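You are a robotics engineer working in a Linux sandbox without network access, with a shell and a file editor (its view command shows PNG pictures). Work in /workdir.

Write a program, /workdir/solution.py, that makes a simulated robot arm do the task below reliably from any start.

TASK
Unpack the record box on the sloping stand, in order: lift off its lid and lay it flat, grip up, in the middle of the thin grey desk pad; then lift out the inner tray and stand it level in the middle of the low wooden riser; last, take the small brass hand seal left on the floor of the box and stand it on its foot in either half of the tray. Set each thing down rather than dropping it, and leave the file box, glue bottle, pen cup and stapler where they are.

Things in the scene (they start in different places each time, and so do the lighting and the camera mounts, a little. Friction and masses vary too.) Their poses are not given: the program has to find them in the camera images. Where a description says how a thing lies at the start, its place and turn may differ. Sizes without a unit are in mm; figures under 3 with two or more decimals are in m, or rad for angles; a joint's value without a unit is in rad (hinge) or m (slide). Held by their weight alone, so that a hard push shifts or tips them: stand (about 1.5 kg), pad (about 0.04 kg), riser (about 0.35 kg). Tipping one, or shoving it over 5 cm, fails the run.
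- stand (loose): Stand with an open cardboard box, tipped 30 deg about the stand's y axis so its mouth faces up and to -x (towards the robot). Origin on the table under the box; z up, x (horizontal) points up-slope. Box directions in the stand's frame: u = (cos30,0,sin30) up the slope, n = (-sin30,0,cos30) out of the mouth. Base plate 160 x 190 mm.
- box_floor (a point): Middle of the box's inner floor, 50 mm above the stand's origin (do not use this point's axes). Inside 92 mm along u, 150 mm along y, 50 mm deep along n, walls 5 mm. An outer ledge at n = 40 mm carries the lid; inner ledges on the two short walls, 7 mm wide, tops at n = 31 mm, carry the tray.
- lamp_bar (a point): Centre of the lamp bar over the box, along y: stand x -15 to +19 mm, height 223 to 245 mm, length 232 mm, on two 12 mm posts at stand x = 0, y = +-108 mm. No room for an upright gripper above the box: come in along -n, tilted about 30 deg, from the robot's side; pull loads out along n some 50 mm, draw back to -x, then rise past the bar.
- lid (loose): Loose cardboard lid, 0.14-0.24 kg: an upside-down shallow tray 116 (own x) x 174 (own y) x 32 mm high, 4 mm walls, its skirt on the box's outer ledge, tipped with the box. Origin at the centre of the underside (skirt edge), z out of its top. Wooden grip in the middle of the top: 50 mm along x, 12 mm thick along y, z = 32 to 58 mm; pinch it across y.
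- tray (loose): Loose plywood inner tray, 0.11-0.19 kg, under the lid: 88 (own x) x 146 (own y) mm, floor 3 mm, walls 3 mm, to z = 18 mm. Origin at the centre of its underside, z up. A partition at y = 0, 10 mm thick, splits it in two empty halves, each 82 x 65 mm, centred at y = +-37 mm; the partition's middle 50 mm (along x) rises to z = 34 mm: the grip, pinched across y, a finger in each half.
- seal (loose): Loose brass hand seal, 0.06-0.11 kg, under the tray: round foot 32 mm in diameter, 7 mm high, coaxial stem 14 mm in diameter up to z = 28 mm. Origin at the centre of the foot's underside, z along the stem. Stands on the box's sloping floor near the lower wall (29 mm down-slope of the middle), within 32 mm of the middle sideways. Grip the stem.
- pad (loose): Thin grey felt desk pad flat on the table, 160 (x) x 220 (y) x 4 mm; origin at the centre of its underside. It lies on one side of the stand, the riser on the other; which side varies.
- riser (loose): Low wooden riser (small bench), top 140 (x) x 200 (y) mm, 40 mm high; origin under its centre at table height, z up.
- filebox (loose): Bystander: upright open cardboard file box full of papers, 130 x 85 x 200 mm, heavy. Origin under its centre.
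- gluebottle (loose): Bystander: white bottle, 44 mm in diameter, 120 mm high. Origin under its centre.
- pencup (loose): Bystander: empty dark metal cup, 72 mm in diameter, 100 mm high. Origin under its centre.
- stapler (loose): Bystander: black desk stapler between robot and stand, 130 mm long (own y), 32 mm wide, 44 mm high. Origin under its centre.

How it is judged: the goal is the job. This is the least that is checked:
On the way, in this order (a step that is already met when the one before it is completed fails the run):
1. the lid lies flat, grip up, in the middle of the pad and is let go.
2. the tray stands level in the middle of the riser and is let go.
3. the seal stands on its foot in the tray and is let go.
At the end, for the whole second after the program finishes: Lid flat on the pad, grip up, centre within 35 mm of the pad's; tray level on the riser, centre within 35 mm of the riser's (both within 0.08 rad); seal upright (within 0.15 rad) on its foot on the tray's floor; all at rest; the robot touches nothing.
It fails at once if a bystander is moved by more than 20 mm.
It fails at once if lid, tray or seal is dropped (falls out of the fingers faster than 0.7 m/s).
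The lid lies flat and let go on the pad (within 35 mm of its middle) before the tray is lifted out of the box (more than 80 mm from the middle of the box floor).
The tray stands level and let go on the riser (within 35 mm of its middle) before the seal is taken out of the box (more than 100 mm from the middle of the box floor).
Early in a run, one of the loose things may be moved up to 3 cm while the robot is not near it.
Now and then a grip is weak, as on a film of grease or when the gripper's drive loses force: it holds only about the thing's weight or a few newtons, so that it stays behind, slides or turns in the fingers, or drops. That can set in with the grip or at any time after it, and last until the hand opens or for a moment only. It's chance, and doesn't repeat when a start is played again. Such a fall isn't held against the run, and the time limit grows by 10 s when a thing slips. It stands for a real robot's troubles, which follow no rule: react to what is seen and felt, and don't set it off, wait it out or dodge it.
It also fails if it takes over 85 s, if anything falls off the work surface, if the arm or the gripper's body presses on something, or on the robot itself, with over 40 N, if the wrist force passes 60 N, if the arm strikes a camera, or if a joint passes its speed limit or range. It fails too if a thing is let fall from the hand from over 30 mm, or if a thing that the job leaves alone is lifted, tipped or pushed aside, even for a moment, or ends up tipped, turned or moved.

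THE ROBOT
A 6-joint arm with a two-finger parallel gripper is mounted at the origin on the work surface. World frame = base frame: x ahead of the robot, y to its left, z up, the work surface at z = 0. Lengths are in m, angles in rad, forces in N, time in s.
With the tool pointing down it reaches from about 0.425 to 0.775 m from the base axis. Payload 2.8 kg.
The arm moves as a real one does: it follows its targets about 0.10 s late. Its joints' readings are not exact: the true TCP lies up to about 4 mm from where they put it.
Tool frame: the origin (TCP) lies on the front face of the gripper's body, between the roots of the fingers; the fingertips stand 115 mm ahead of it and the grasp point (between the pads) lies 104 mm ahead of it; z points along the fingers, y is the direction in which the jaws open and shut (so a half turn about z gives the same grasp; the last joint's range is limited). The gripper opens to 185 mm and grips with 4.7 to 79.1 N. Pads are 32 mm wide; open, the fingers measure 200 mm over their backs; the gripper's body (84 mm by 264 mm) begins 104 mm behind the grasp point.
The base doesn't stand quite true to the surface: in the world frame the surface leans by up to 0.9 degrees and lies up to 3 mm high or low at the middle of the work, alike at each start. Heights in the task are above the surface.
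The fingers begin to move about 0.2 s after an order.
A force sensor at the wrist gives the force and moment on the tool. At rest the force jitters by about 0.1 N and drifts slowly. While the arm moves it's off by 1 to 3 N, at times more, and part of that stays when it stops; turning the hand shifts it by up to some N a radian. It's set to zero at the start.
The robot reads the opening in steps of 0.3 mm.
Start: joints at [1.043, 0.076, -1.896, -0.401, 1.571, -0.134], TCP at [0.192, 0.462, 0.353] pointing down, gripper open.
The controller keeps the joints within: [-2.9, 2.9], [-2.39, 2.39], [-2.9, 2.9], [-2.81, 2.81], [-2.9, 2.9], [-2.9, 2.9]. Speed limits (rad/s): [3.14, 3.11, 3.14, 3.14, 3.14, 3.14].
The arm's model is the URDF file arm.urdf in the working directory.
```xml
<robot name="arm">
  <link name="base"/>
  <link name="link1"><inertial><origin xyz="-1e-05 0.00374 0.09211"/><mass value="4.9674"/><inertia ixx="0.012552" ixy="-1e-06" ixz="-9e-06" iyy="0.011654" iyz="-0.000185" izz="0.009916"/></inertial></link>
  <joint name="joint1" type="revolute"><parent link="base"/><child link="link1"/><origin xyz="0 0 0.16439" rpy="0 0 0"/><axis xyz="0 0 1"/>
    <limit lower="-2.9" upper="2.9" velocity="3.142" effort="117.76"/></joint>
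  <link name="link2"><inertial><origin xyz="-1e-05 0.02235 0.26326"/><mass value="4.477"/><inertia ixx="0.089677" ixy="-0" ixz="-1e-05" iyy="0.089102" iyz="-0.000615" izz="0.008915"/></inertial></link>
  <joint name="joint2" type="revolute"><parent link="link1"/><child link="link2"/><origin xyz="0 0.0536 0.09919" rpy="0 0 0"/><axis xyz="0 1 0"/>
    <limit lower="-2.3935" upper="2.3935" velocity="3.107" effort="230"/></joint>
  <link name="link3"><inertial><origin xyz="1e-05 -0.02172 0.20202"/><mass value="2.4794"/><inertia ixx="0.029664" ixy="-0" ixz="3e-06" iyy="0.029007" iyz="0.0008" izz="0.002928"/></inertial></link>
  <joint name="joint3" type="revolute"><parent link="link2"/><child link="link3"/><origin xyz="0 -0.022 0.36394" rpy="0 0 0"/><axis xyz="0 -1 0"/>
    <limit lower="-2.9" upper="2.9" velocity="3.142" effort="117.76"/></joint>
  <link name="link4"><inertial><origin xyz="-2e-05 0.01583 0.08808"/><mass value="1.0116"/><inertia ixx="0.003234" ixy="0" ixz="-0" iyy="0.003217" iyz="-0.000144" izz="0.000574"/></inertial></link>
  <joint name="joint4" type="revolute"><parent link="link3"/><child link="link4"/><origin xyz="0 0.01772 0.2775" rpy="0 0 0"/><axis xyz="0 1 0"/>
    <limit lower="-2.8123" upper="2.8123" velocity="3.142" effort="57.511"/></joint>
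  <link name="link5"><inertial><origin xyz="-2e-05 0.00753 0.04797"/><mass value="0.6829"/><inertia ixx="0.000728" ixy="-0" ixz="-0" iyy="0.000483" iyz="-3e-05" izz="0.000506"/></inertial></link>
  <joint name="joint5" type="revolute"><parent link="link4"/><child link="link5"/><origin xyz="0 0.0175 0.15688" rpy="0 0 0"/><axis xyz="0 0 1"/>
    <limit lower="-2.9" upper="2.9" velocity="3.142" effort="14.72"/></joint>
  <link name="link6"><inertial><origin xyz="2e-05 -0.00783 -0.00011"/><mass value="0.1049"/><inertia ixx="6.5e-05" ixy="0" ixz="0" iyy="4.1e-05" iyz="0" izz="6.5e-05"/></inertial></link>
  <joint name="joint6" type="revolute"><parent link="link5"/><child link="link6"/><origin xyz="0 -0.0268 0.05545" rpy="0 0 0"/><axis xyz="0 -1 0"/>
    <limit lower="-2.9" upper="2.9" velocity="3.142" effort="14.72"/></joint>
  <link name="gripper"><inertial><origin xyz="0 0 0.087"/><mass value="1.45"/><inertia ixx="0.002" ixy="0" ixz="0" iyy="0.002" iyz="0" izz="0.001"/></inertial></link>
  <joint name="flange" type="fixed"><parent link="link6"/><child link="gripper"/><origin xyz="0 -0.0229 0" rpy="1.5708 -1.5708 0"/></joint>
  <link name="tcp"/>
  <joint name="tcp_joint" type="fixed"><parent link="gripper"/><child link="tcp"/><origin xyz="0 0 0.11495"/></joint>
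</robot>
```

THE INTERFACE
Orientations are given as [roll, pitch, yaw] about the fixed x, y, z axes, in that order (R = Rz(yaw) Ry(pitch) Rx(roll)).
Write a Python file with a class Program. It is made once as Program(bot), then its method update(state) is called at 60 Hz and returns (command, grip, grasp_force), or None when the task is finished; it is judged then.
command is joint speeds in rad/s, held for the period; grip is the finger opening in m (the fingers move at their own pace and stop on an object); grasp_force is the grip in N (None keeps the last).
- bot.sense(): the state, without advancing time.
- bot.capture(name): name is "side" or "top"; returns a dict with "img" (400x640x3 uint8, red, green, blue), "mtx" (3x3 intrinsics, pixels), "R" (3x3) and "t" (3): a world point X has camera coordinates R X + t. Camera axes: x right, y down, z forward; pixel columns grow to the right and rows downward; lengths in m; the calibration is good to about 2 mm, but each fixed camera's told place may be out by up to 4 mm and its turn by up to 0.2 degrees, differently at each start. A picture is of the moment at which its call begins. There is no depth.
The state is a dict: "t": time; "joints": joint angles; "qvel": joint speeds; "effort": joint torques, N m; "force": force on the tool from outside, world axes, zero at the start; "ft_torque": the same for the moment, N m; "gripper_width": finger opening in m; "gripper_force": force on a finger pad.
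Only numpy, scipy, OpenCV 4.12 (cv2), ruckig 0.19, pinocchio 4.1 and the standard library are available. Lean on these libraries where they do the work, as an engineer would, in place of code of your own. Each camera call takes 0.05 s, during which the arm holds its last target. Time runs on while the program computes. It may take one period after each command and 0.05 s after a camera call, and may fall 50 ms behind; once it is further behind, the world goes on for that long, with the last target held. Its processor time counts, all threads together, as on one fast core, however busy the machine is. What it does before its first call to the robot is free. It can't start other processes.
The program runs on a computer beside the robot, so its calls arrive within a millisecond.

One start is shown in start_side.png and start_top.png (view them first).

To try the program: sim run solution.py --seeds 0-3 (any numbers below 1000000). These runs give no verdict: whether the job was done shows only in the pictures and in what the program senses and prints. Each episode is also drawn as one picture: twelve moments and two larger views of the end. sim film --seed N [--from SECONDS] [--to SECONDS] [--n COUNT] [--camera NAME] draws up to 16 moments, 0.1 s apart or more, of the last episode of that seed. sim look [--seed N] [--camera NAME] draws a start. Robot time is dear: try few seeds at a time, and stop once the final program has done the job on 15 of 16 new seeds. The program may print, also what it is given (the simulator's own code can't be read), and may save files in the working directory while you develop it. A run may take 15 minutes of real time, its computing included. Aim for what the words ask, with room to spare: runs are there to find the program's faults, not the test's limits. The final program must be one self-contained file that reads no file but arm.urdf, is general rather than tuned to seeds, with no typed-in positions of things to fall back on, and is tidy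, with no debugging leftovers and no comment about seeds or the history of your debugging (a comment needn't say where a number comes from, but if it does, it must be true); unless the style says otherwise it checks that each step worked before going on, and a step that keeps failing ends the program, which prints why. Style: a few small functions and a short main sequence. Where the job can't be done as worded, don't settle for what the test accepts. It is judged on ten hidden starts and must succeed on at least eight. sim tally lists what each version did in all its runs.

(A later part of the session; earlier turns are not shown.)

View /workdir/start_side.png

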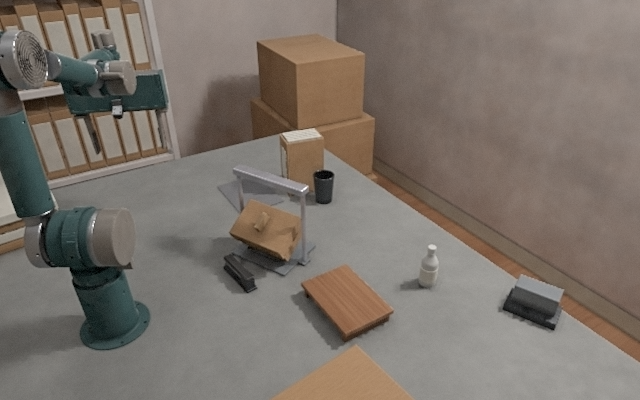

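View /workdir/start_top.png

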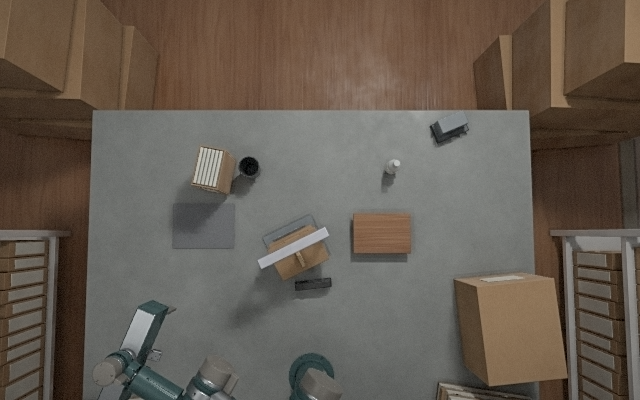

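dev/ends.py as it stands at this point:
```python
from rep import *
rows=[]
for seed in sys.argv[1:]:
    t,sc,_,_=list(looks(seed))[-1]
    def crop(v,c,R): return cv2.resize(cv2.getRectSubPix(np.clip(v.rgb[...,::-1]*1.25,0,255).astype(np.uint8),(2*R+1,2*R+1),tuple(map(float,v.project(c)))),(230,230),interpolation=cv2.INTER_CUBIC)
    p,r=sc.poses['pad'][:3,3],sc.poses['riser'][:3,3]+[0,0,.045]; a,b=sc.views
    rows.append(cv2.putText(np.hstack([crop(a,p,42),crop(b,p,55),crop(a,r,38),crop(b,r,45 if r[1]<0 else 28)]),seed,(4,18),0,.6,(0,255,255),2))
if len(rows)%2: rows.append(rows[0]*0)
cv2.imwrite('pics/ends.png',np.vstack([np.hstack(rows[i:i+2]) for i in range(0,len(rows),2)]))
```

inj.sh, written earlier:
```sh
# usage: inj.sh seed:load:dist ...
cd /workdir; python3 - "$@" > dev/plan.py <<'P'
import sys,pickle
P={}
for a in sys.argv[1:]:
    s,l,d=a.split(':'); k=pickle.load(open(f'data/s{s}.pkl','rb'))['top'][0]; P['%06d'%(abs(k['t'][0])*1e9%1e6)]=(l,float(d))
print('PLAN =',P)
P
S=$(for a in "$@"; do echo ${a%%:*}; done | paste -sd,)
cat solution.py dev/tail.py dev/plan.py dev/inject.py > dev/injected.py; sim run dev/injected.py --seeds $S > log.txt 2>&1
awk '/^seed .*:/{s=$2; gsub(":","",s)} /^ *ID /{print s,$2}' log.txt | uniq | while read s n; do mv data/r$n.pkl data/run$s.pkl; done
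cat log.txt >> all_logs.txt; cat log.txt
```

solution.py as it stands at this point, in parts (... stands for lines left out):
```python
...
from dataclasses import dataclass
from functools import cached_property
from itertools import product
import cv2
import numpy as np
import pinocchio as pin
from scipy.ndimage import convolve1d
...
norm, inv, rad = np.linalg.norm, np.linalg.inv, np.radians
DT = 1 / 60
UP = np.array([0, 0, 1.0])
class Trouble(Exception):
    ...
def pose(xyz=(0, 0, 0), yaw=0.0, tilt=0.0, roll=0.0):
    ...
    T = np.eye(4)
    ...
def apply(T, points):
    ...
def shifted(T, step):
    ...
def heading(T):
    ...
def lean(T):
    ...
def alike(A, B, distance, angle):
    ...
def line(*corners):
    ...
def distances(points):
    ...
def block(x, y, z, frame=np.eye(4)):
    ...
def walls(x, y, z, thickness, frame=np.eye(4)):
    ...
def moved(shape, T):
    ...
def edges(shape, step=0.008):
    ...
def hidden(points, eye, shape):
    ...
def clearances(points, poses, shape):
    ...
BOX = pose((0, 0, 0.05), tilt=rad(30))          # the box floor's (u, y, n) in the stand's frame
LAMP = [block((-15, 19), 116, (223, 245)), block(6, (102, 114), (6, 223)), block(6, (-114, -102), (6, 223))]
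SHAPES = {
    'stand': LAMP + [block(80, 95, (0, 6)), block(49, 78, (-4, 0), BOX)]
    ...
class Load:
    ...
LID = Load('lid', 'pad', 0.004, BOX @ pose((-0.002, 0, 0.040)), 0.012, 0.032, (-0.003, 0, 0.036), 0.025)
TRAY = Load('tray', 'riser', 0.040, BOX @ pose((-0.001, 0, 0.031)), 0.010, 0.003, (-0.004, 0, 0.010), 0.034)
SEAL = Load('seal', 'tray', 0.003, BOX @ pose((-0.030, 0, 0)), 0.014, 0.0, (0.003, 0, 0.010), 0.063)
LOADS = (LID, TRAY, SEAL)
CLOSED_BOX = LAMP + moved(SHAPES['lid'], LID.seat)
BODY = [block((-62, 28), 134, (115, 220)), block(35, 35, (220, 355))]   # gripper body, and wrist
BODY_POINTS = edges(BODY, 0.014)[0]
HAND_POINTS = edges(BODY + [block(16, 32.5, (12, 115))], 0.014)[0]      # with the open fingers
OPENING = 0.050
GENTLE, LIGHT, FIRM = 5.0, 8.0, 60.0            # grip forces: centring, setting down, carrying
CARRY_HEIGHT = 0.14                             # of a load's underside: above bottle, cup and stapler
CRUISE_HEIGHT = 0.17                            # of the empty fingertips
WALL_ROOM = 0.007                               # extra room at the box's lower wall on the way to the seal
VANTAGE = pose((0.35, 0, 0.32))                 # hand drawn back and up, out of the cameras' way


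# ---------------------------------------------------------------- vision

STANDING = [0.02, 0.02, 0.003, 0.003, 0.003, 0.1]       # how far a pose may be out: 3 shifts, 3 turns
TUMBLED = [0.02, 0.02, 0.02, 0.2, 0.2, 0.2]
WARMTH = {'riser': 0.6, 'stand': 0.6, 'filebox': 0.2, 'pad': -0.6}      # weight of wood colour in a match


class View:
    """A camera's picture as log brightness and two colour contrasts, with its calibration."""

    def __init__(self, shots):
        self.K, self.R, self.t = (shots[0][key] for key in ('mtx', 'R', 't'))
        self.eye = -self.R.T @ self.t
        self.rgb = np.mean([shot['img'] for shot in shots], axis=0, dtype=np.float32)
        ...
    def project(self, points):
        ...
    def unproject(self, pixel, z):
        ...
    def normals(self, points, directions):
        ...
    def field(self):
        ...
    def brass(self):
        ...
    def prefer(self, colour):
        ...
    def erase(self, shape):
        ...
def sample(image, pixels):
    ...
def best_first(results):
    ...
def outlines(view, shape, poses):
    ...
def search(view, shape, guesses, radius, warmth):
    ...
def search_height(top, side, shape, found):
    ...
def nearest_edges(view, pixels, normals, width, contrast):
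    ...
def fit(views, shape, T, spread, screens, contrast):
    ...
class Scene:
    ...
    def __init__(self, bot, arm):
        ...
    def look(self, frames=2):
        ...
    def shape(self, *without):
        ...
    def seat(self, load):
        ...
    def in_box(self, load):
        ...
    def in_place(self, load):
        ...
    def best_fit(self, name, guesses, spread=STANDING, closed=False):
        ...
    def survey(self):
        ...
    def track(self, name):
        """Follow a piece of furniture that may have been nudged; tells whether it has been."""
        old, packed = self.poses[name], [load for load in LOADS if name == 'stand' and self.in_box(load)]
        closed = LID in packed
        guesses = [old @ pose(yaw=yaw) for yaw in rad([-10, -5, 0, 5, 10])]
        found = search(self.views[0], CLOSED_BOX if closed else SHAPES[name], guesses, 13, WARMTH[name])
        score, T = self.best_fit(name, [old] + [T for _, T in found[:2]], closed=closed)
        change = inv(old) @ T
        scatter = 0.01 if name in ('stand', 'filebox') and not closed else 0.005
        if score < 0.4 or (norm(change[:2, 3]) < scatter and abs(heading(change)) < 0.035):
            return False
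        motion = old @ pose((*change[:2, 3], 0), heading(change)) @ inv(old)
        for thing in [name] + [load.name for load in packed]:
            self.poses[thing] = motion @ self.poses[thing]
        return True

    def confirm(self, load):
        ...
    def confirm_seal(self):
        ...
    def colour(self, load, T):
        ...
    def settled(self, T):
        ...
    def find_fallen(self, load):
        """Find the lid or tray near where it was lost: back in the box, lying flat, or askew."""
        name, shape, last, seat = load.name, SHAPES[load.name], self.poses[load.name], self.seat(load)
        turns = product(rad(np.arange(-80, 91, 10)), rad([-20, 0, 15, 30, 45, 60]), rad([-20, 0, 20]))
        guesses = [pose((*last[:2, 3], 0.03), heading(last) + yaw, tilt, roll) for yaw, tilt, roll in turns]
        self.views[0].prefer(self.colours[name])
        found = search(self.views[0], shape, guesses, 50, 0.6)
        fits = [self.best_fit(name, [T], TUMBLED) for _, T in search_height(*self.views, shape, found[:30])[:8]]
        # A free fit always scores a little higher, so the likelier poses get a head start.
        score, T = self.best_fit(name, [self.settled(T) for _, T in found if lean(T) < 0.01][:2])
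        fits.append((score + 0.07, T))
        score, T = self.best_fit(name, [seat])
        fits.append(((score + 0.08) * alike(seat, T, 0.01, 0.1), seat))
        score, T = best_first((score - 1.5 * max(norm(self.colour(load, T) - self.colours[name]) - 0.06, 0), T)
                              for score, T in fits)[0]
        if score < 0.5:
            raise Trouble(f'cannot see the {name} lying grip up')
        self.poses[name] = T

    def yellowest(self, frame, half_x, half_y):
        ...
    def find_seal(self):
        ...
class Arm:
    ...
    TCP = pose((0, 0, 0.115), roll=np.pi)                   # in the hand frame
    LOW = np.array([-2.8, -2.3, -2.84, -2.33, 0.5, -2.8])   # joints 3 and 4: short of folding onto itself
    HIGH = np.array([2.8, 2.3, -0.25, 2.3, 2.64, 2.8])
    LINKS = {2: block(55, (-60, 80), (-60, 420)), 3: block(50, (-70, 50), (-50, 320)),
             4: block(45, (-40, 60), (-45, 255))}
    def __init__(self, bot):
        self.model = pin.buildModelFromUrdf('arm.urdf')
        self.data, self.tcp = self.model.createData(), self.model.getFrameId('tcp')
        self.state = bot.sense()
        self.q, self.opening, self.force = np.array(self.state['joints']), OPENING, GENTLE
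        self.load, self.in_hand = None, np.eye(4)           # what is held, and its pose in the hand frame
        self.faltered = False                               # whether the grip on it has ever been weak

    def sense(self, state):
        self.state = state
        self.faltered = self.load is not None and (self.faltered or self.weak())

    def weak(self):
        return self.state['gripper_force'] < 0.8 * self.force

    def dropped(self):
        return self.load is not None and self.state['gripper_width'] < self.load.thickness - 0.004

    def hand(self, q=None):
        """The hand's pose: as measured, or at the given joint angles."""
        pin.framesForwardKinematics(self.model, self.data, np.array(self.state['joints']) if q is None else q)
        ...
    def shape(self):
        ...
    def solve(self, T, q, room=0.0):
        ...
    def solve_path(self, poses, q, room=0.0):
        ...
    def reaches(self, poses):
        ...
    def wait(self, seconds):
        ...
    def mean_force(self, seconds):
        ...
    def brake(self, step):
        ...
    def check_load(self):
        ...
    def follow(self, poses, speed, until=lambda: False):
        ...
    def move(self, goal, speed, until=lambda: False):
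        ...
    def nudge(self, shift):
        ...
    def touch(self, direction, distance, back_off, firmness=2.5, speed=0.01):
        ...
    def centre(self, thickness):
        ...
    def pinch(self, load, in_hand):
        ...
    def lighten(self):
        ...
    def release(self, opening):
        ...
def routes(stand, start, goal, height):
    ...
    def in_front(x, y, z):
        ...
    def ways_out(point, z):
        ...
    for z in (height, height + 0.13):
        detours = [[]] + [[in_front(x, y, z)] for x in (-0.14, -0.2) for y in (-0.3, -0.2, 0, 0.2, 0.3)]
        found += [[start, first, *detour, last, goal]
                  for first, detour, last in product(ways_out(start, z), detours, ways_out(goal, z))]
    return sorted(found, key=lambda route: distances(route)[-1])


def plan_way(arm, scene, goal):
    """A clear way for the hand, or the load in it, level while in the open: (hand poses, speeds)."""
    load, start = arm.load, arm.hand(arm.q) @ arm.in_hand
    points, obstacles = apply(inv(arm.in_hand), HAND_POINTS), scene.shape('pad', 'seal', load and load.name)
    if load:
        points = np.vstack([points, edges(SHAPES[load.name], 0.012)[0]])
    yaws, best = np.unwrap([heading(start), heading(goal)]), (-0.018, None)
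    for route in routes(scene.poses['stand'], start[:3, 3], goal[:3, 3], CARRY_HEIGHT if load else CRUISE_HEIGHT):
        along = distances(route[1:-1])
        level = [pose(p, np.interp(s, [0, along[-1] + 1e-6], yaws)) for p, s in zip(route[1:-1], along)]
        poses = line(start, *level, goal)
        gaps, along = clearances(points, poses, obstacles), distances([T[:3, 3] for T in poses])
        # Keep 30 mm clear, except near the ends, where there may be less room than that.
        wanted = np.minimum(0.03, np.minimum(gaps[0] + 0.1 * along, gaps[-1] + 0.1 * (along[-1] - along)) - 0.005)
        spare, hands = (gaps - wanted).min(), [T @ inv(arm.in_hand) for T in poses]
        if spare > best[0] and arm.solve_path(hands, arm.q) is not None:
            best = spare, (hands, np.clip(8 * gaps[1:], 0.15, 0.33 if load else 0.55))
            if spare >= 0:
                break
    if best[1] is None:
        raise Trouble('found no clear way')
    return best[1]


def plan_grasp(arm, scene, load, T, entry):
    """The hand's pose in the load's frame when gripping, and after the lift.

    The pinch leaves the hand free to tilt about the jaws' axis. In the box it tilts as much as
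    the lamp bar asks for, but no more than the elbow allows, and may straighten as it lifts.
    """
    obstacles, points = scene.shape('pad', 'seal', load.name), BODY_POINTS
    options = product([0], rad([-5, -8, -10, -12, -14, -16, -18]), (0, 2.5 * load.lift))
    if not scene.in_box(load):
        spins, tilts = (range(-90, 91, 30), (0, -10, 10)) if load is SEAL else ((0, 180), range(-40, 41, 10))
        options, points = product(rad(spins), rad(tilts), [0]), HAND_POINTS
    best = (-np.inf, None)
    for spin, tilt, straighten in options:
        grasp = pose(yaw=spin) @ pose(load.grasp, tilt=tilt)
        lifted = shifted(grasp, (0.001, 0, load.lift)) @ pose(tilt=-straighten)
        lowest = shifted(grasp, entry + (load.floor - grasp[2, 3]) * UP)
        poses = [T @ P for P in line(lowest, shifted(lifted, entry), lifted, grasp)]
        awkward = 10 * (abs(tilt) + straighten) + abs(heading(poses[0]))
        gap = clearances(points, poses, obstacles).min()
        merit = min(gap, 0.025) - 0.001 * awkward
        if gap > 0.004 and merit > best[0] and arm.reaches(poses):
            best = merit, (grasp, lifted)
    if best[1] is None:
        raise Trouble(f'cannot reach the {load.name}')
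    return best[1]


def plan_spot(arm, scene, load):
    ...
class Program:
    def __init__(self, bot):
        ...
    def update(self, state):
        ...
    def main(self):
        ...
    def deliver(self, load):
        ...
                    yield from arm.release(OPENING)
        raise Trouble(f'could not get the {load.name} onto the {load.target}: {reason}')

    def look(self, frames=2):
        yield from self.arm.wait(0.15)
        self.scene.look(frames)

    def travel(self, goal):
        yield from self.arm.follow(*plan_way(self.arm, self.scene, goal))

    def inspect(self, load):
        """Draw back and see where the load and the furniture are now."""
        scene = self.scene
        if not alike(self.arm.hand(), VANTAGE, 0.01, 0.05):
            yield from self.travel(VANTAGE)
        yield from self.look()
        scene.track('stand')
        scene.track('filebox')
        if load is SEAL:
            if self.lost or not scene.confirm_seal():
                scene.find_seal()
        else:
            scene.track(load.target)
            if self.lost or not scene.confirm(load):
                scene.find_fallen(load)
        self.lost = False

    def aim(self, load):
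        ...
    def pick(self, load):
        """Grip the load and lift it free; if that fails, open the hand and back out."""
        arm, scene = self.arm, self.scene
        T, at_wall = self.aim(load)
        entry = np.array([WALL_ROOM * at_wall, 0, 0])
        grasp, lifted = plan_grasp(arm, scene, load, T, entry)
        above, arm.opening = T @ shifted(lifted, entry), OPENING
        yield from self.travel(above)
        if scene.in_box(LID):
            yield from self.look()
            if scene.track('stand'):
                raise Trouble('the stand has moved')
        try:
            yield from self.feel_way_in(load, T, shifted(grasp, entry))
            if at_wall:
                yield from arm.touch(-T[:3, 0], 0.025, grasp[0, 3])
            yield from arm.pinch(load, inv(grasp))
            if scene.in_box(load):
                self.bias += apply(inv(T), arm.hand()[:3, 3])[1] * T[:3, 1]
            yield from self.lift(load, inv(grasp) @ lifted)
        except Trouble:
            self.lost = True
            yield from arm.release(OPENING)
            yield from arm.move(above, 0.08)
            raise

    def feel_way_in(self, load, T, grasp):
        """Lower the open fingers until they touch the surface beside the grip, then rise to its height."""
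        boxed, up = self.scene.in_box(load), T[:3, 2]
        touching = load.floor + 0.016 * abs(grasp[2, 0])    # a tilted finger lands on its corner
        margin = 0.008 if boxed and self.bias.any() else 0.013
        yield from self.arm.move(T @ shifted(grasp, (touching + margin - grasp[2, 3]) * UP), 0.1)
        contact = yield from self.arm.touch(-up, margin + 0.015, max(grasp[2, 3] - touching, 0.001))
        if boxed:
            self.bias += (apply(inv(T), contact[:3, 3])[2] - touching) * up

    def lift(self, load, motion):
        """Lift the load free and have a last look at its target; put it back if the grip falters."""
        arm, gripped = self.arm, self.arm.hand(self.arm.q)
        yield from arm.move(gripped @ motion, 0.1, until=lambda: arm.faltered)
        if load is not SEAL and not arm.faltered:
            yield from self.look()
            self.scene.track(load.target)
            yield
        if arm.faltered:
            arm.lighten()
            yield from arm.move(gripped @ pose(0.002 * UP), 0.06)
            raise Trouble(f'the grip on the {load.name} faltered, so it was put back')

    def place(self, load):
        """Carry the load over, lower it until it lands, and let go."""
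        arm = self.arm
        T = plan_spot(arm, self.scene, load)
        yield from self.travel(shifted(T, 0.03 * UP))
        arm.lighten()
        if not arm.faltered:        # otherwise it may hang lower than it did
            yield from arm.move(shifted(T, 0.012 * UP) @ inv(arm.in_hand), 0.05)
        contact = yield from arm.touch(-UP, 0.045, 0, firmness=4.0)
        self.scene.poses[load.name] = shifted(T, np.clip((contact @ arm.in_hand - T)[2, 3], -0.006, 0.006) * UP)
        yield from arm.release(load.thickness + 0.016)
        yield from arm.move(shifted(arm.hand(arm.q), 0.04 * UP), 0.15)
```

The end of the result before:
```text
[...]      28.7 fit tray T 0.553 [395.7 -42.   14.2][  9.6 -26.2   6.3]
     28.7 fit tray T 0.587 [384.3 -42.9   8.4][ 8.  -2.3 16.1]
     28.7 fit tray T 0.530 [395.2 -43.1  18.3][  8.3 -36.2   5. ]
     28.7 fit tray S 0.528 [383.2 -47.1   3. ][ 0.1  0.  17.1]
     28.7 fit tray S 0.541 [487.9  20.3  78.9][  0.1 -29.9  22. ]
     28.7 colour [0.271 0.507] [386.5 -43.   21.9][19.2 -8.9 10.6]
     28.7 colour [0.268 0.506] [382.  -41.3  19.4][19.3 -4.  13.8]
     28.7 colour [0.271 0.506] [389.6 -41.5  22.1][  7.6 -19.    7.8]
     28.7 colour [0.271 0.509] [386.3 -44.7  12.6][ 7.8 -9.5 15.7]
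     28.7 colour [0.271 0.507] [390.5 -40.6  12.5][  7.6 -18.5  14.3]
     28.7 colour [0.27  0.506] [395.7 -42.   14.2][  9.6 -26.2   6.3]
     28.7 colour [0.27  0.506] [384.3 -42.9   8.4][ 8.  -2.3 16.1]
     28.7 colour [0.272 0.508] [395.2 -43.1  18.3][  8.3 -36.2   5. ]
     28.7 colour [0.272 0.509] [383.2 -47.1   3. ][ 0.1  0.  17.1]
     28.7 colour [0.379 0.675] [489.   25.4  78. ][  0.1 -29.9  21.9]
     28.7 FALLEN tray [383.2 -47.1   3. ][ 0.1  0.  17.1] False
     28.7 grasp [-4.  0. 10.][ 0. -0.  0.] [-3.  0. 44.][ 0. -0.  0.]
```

```bash
cd /workdir; python3 - <<'E'
s=open('solution.py').read()
def rep(a,b):
    global s
    assert s.count(a)==1,(s.count(a),a); s=s.replace(a,b)
rep("""VANTAGE = pose((0.35, 0, 0.32))                 # hand drawn back and up, out of the cameras' way
""","""VANTAGE = pose((0.35, 0, 0.32))                 # hand drawn back and up, out of the cameras' way
ASIDE = pose(yaw=1.1) @ VANTAGE                 # the same, but uncovering the table in front of the robot
""")
rep("""        self.faltered = False                               # whether the grip on it has ever been weak
""","""        self.weak_time = 0.0                                # how long the grip on it has been weak, in all
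""")
rep("""        self.faltered = self.load is not None and (self.faltered or self.weak())
""","""        self.weak_time = self.weak_time + DT * self.weak() if self.load else 0.0
""")
rep("""    def dropped(self):""","""    def failing(self):
        return self.weak() and self.weak_time > 0.25

    def dropped(self):""")
a=s.index("    def lift(self"); b=s.index("    def place(")
s=s[:a]+'''    def lift(self, load, motion):
        """Lift the load free and have a last look at its target; put it back if the grip is failing."""
        arm, gripped = self.arm, self.arm.hand(self.arm.q)
        yield from arm.move(gripped @ motion, 0.1, until=arm.failing)
        if load is not SEAL and not arm.weak():
            yield from self.look()
            self.scene.track(load.target)
        if arm.failing():
            yield from arm.move(gripped @ pose(0.002 * UP), 0.06, until=lambda: not arm.weak())
            if arm.weak():
                raise Trouble(f'the grip on the {load.name} was failing, so it was put back')
        if not alike(arm.hand(arm.q), gripped @ motion, 0.002, 0.02):
            yield from arm.move(gripped @ motion, 0.1)

'''+s[b:]
rep("if not arm.faltered:        # otherwise it may hang lower than it did","if not arm.weak_time:       # otherwise it may hang lower than it did")
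rep("""        margin = 0.008 if boxed and self.bias.any() else 0.013
""","""        margin = 0.028 if not boxed else 0.008 if self.bias.any() else 0.013
""")
rep("""        grasp, lifted = plan_grasp(arm, scene, load, T, entry)
""","""        grasp, lifted = plan_grasp(arm, scene, load, T, entry)
""")
rep("lifted = shifted(grasp, (0.001, 0, load.lift))","lifted = shifted(grasp, (0.001, 0, height))")
rep("""    obstacles, points = scene.shape('pad', 'seal', load.name), BODY_POINTS
""","""    obstacles, points, height = scene.shape('pad', 'seal', load.name), BODY_POINTS, load.lift
""")
rep("options, points = product(rad(spins), rad(tilts), [0]), HAND_POINTS","options, points, height = product(rad(spins), rad(tilts), [0]), HAND_POINTS, 0.04")
rep("if gap > 0.004 and merit","if gap > 0.007 and merit")
rep("""def plan_way(arm, scene, goal):""","""def plan_way(arm, scene, name, goal):""")
rep("scene.shape('pad', 'seal', load and load.name)","scene.shape('pad', 'seal', name)")
rep('''"""A clear way for the hand, or the load in it, level''','''"""A clear way for the hand, or the named load in it, level''')
rep("best = np.unwrap([heading(start), heading(goal)]), (-0.018, None)","best = np.unwrap([heading(start), heading(goal)]), (-np.inf, None)")
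rep("""        # Keep 30 mm clear, except near the ends, where there may be less room than that.
        wanted = np.minimum(0.03, np.minimum(gaps[0] + 0.1 * along, gaps[-1] + 0.1 * (along[-1] - along)) - 0.005)
        spare, hands = (gaps - wanted).min(), [T @ inv(arm.in_hand) for T in poses]
        if spare > best[0] and arm""","""        # Aim for 30 mm of room and insist on 10, except near the ends, where there may be less.
        possible = np.minimum(gaps[0] + 0.1 * along, gaps[-1] + 0.1 * (along[-1] - along)) - 0.005
        spare, hands = (gaps - np.minimum(possible, 0.03)).min(), [T @ inv(arm.in_hand) for T in poses]
        safe = np.all(gaps > np.minimum(possible, 0.01))
        if safe and spare > best[0] and arm""")
rep("""    def travel(self, goal):
        yield from self.arm.follow(*plan_way(self.arm, self.scene, goal))
""","""    def travel(self, load, goal):
        yield from self.arm.follow(*plan_way(self.arm, self.scene, load.name, goal))
""")
rep("self.travel(above)","self.travel(load, above)"); rep("self.travel(shifted(T, 0.03","self.travel(load, shifted(T, 0.03")
rep("""        scene = self.scene
        if not alike(self.arm.hand(), VANTAGE, 0.01, 0.05):
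            yield from self.travel(VANTAGE)
""","""        scene, there = self.scene, alike(self.arm.hand(), VANTAGE, 0.01, 0.05)
        x, y, _ = scene.poses[load.name][:3, 3]
        if self.lost and (there or x < 0.48 and abs(y) < 0.2 and not scene.in_box(load)):
            yield from self.travel(load, VANTAGE if alike(self.arm.hand(), ASIDE, 0.01, 0.05) else ASIDE)
        elif not there:
            yield from self.travel(load, VANTAGE)
""")
rep("""        scatter = 0.01 if name in ('stand', 'filebox') and not closed else 0.005
        if score < 0.4 or (norm(change[:2, 3]) < scatter and abs(heading(change)) < 0.035):
""","""        shift, turn = SCATTER['closed box' if closed else name]
        if score < 0.4 or (norm(change[:2, 3]) < shift and abs(heading(change)) < turn):
""")
rep("""# weight of wood colour in a match
""","""# weight of wood colour in a match
SCATTER = {'closed box': (0.005, 0.035), 'stand': (0.01, 0.035), 'filebox': (0.012, 0.2),
           'pad': (0.005, 0.035), 'riser': (0.005, 0.035)}              # changes put down to noise
""")
rep("fits.append((score + 0.07, T))","fits.append((score + 0.04, T))")
open('solution.py','w').write(s)
E
python3 dev/ends.py 17 19 20 25 27 21
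sh dev/inj.sh 26:tray:0.09 28:seal:0.13 29:lid:0.09 23:lid:0.035 30:lid:0.06 31:tray:0.045 | grep -v -E "fit |touch|colour|yellow|spot|inplace|NUDG|grasp"
```

View /workdir/pics/ends.png

```text
seed 26: ran (69.03 s, 4.49 s of it while the program computed)
  peaks (forces smoothed over 0.04 s; joint_speed as a share of its limit): {'wrist_N': 38.09, 'joint_speed': 0.48}
  printed:
     26.5 INJECT [409.1  -6.4 133.4][ 0.5 -4.7 21.7]
     26.8 WEAK tray 0.000 60.000 0.012
    At 27.1 s: the tray slipped out of the fingers.
     29.2 FALLEN tray [383.6 -47.1   3. ][ 0.1 -0.  17.6] False
    At 33.8 s: the hand ran into something.
     35.7 FALLEN tray [379.2 -42.7  21.4][18.2 -2.2 16.2] False
     58.5 WEAK seal 18.846 60.000 0.013
    Done: the lid is on the pad, the tray on the riser and the seal in the tray.
    ID 429281
seed 28: ran (50.49 s, 2.99 s of it while the program computed)
  peaks (forces smoothed over 0.04 s; joint_speed as a share of its limit): {'wrist_N': 8.39, 'joint_speed': 0.48}
  printed:
     43.3 INJECT [381.5  34.  143.5][ 0.3 10.  10.8]
     43.5 WEAK seal 0.000 60.000 0.015
    At 43.9 s: the seal slipped out of the fingers.
    At 45.6 s: cannot reach the seal.
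    At 47.2 s: cannot reach the seal.
    At 47.7 s: cannot reach the seal.
    At 48.2 s: cannot reach the seal.
    At 48.7 s: cannot reach the seal.
    Giving up: could not get the seal onto the tray: cannot reach the seal.
    ID 585482
seed 29: ran (76.22 s, 5.83 s of it while the program computed)
  peaks (forces smoothed over 0.04 s; joint_speed as a share of its limit): {'wrist_N': 10.93, 'joint_speed': 0.49}
  printed:
     12.0 INJECT [367.6  -3.3 169.4][ -0.3   3.9 -38.4]
     12.2 WEAK lid 0.000 60.000 0.014
    At 12.6 s: the lid slipped out of the fingers.
     14.8 FALLEN lid [302.9 -48.8  23.4][ -1.1  23.2 -40.4] False
    At 23.7 s: the hand ran into something.
     25.4 FALLEN lid [293.4 -54.5  24.1][ -1.3  22.  -38.2] False
    Done: the lid is on the pad, the tray on the riser and the seal in the tray.
    ID 494002
seed 23: ran (65.54 s, 6.72 s of it while the program computed)
  peaks (forces smoothed over 0.04 s; joint_speed as a share of its limit): {'wrist_N': 9.17, 'joint_speed': 0.49}
  printed:
     10.4 INJECT [426.5  27.  137.9][ -0.5 -16.2 -22.1]
     10.6 WEAK lid 0.000 60.000 0.014
    At 11.0 s: the lid slipped out of the fingers.
     12.7 FALLEN lid [338.6  53.5  28.7][-7.4 22.  -4.9] False
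    At 21.9 s: felt nothing where a surface should be.
     23.2 FALLEN lid [339.6  53.8  28.6][-7.4 20.6 -3.9] False
    At 32.3 s: felt nothing where a surface should be.
     33.7 FALLEN lid [340.2  54.1  18. ][ 0.6 22.8 -1.2] False
    At 42.9 s: the fingers did not close on the lid as they should.
     44.3 FALLEN lid [340.2  63.9  19.9][-16.7  15.7  -9.6] False
    At 53.7 s: the fingers did not close on the lid as they should.
     55.1 FALLEN lid [336.1  66.1  25.3][-12.8  17.8  -8.7] False
    At 64.2 s: felt nothing where a surface should be.
    Giving up: could not get the lid onto the pad: felt nothing where a surface should be.
    ID 825516
seed 30: ran (59.33 s, 3.15 s of it while the program computed)
  peaks (forces smoothed over 0.04 s; joint_speed as a share of its limit): {'wrist_N': 9.1, 'joint_speed': 0.49}
  printed:
     10.1 INJECT [573.   20.3 149.5][  0.7 -10.5  28.3]
     10.3 WEAK lid 0.000 60.000 0.014
    At 10.7 s: the lid slipped out of the fingers.
     12.2 FALLEN lid [528.3 -13.1   7.2][ 0.9 -3.9 35. ] False
    Done: the lid is on the pad, the tray on the riser and the seal in the tray.
    ID 019787
seed 31: stopped at 29.24 s: the force at the wrist passed 60 N (29.24 s, 2.68 s of it while the program computed)
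  peaks (forces smoothed over 0.04 s; joint_speed as a share of its limit): {'wrist_N': 60.46, 'joint_speed': 0.48}
  printed:
     23.7 INJECT [479.2 -54.3 114.6][ -0.1 -18.7 -16.4]
     23.9 WEAK tray 0.000 60.000 0.012
    At 24.3 s: the tray slipped out of the fingers.
     26.3 FALLEN tray [394.9 -43.6  -3.5][ -0.    0.  -27.5] False
seed 23 drawn, picture: /workdir/pics/film_102_23.png
seed 26 drawn, picture: /workdir/pics/film_102_26.png
seed 28 drawn, picture: /workdir/pics/film_102_28.png
seed 29 drawn, picture: /workdir/pics/film_102_29.png
seed 30 drawn, picture: /workdir/pics/film_102_30.png
seed 31 drawn, picture: /workdir/pics/film_102_31.png
6 run
```

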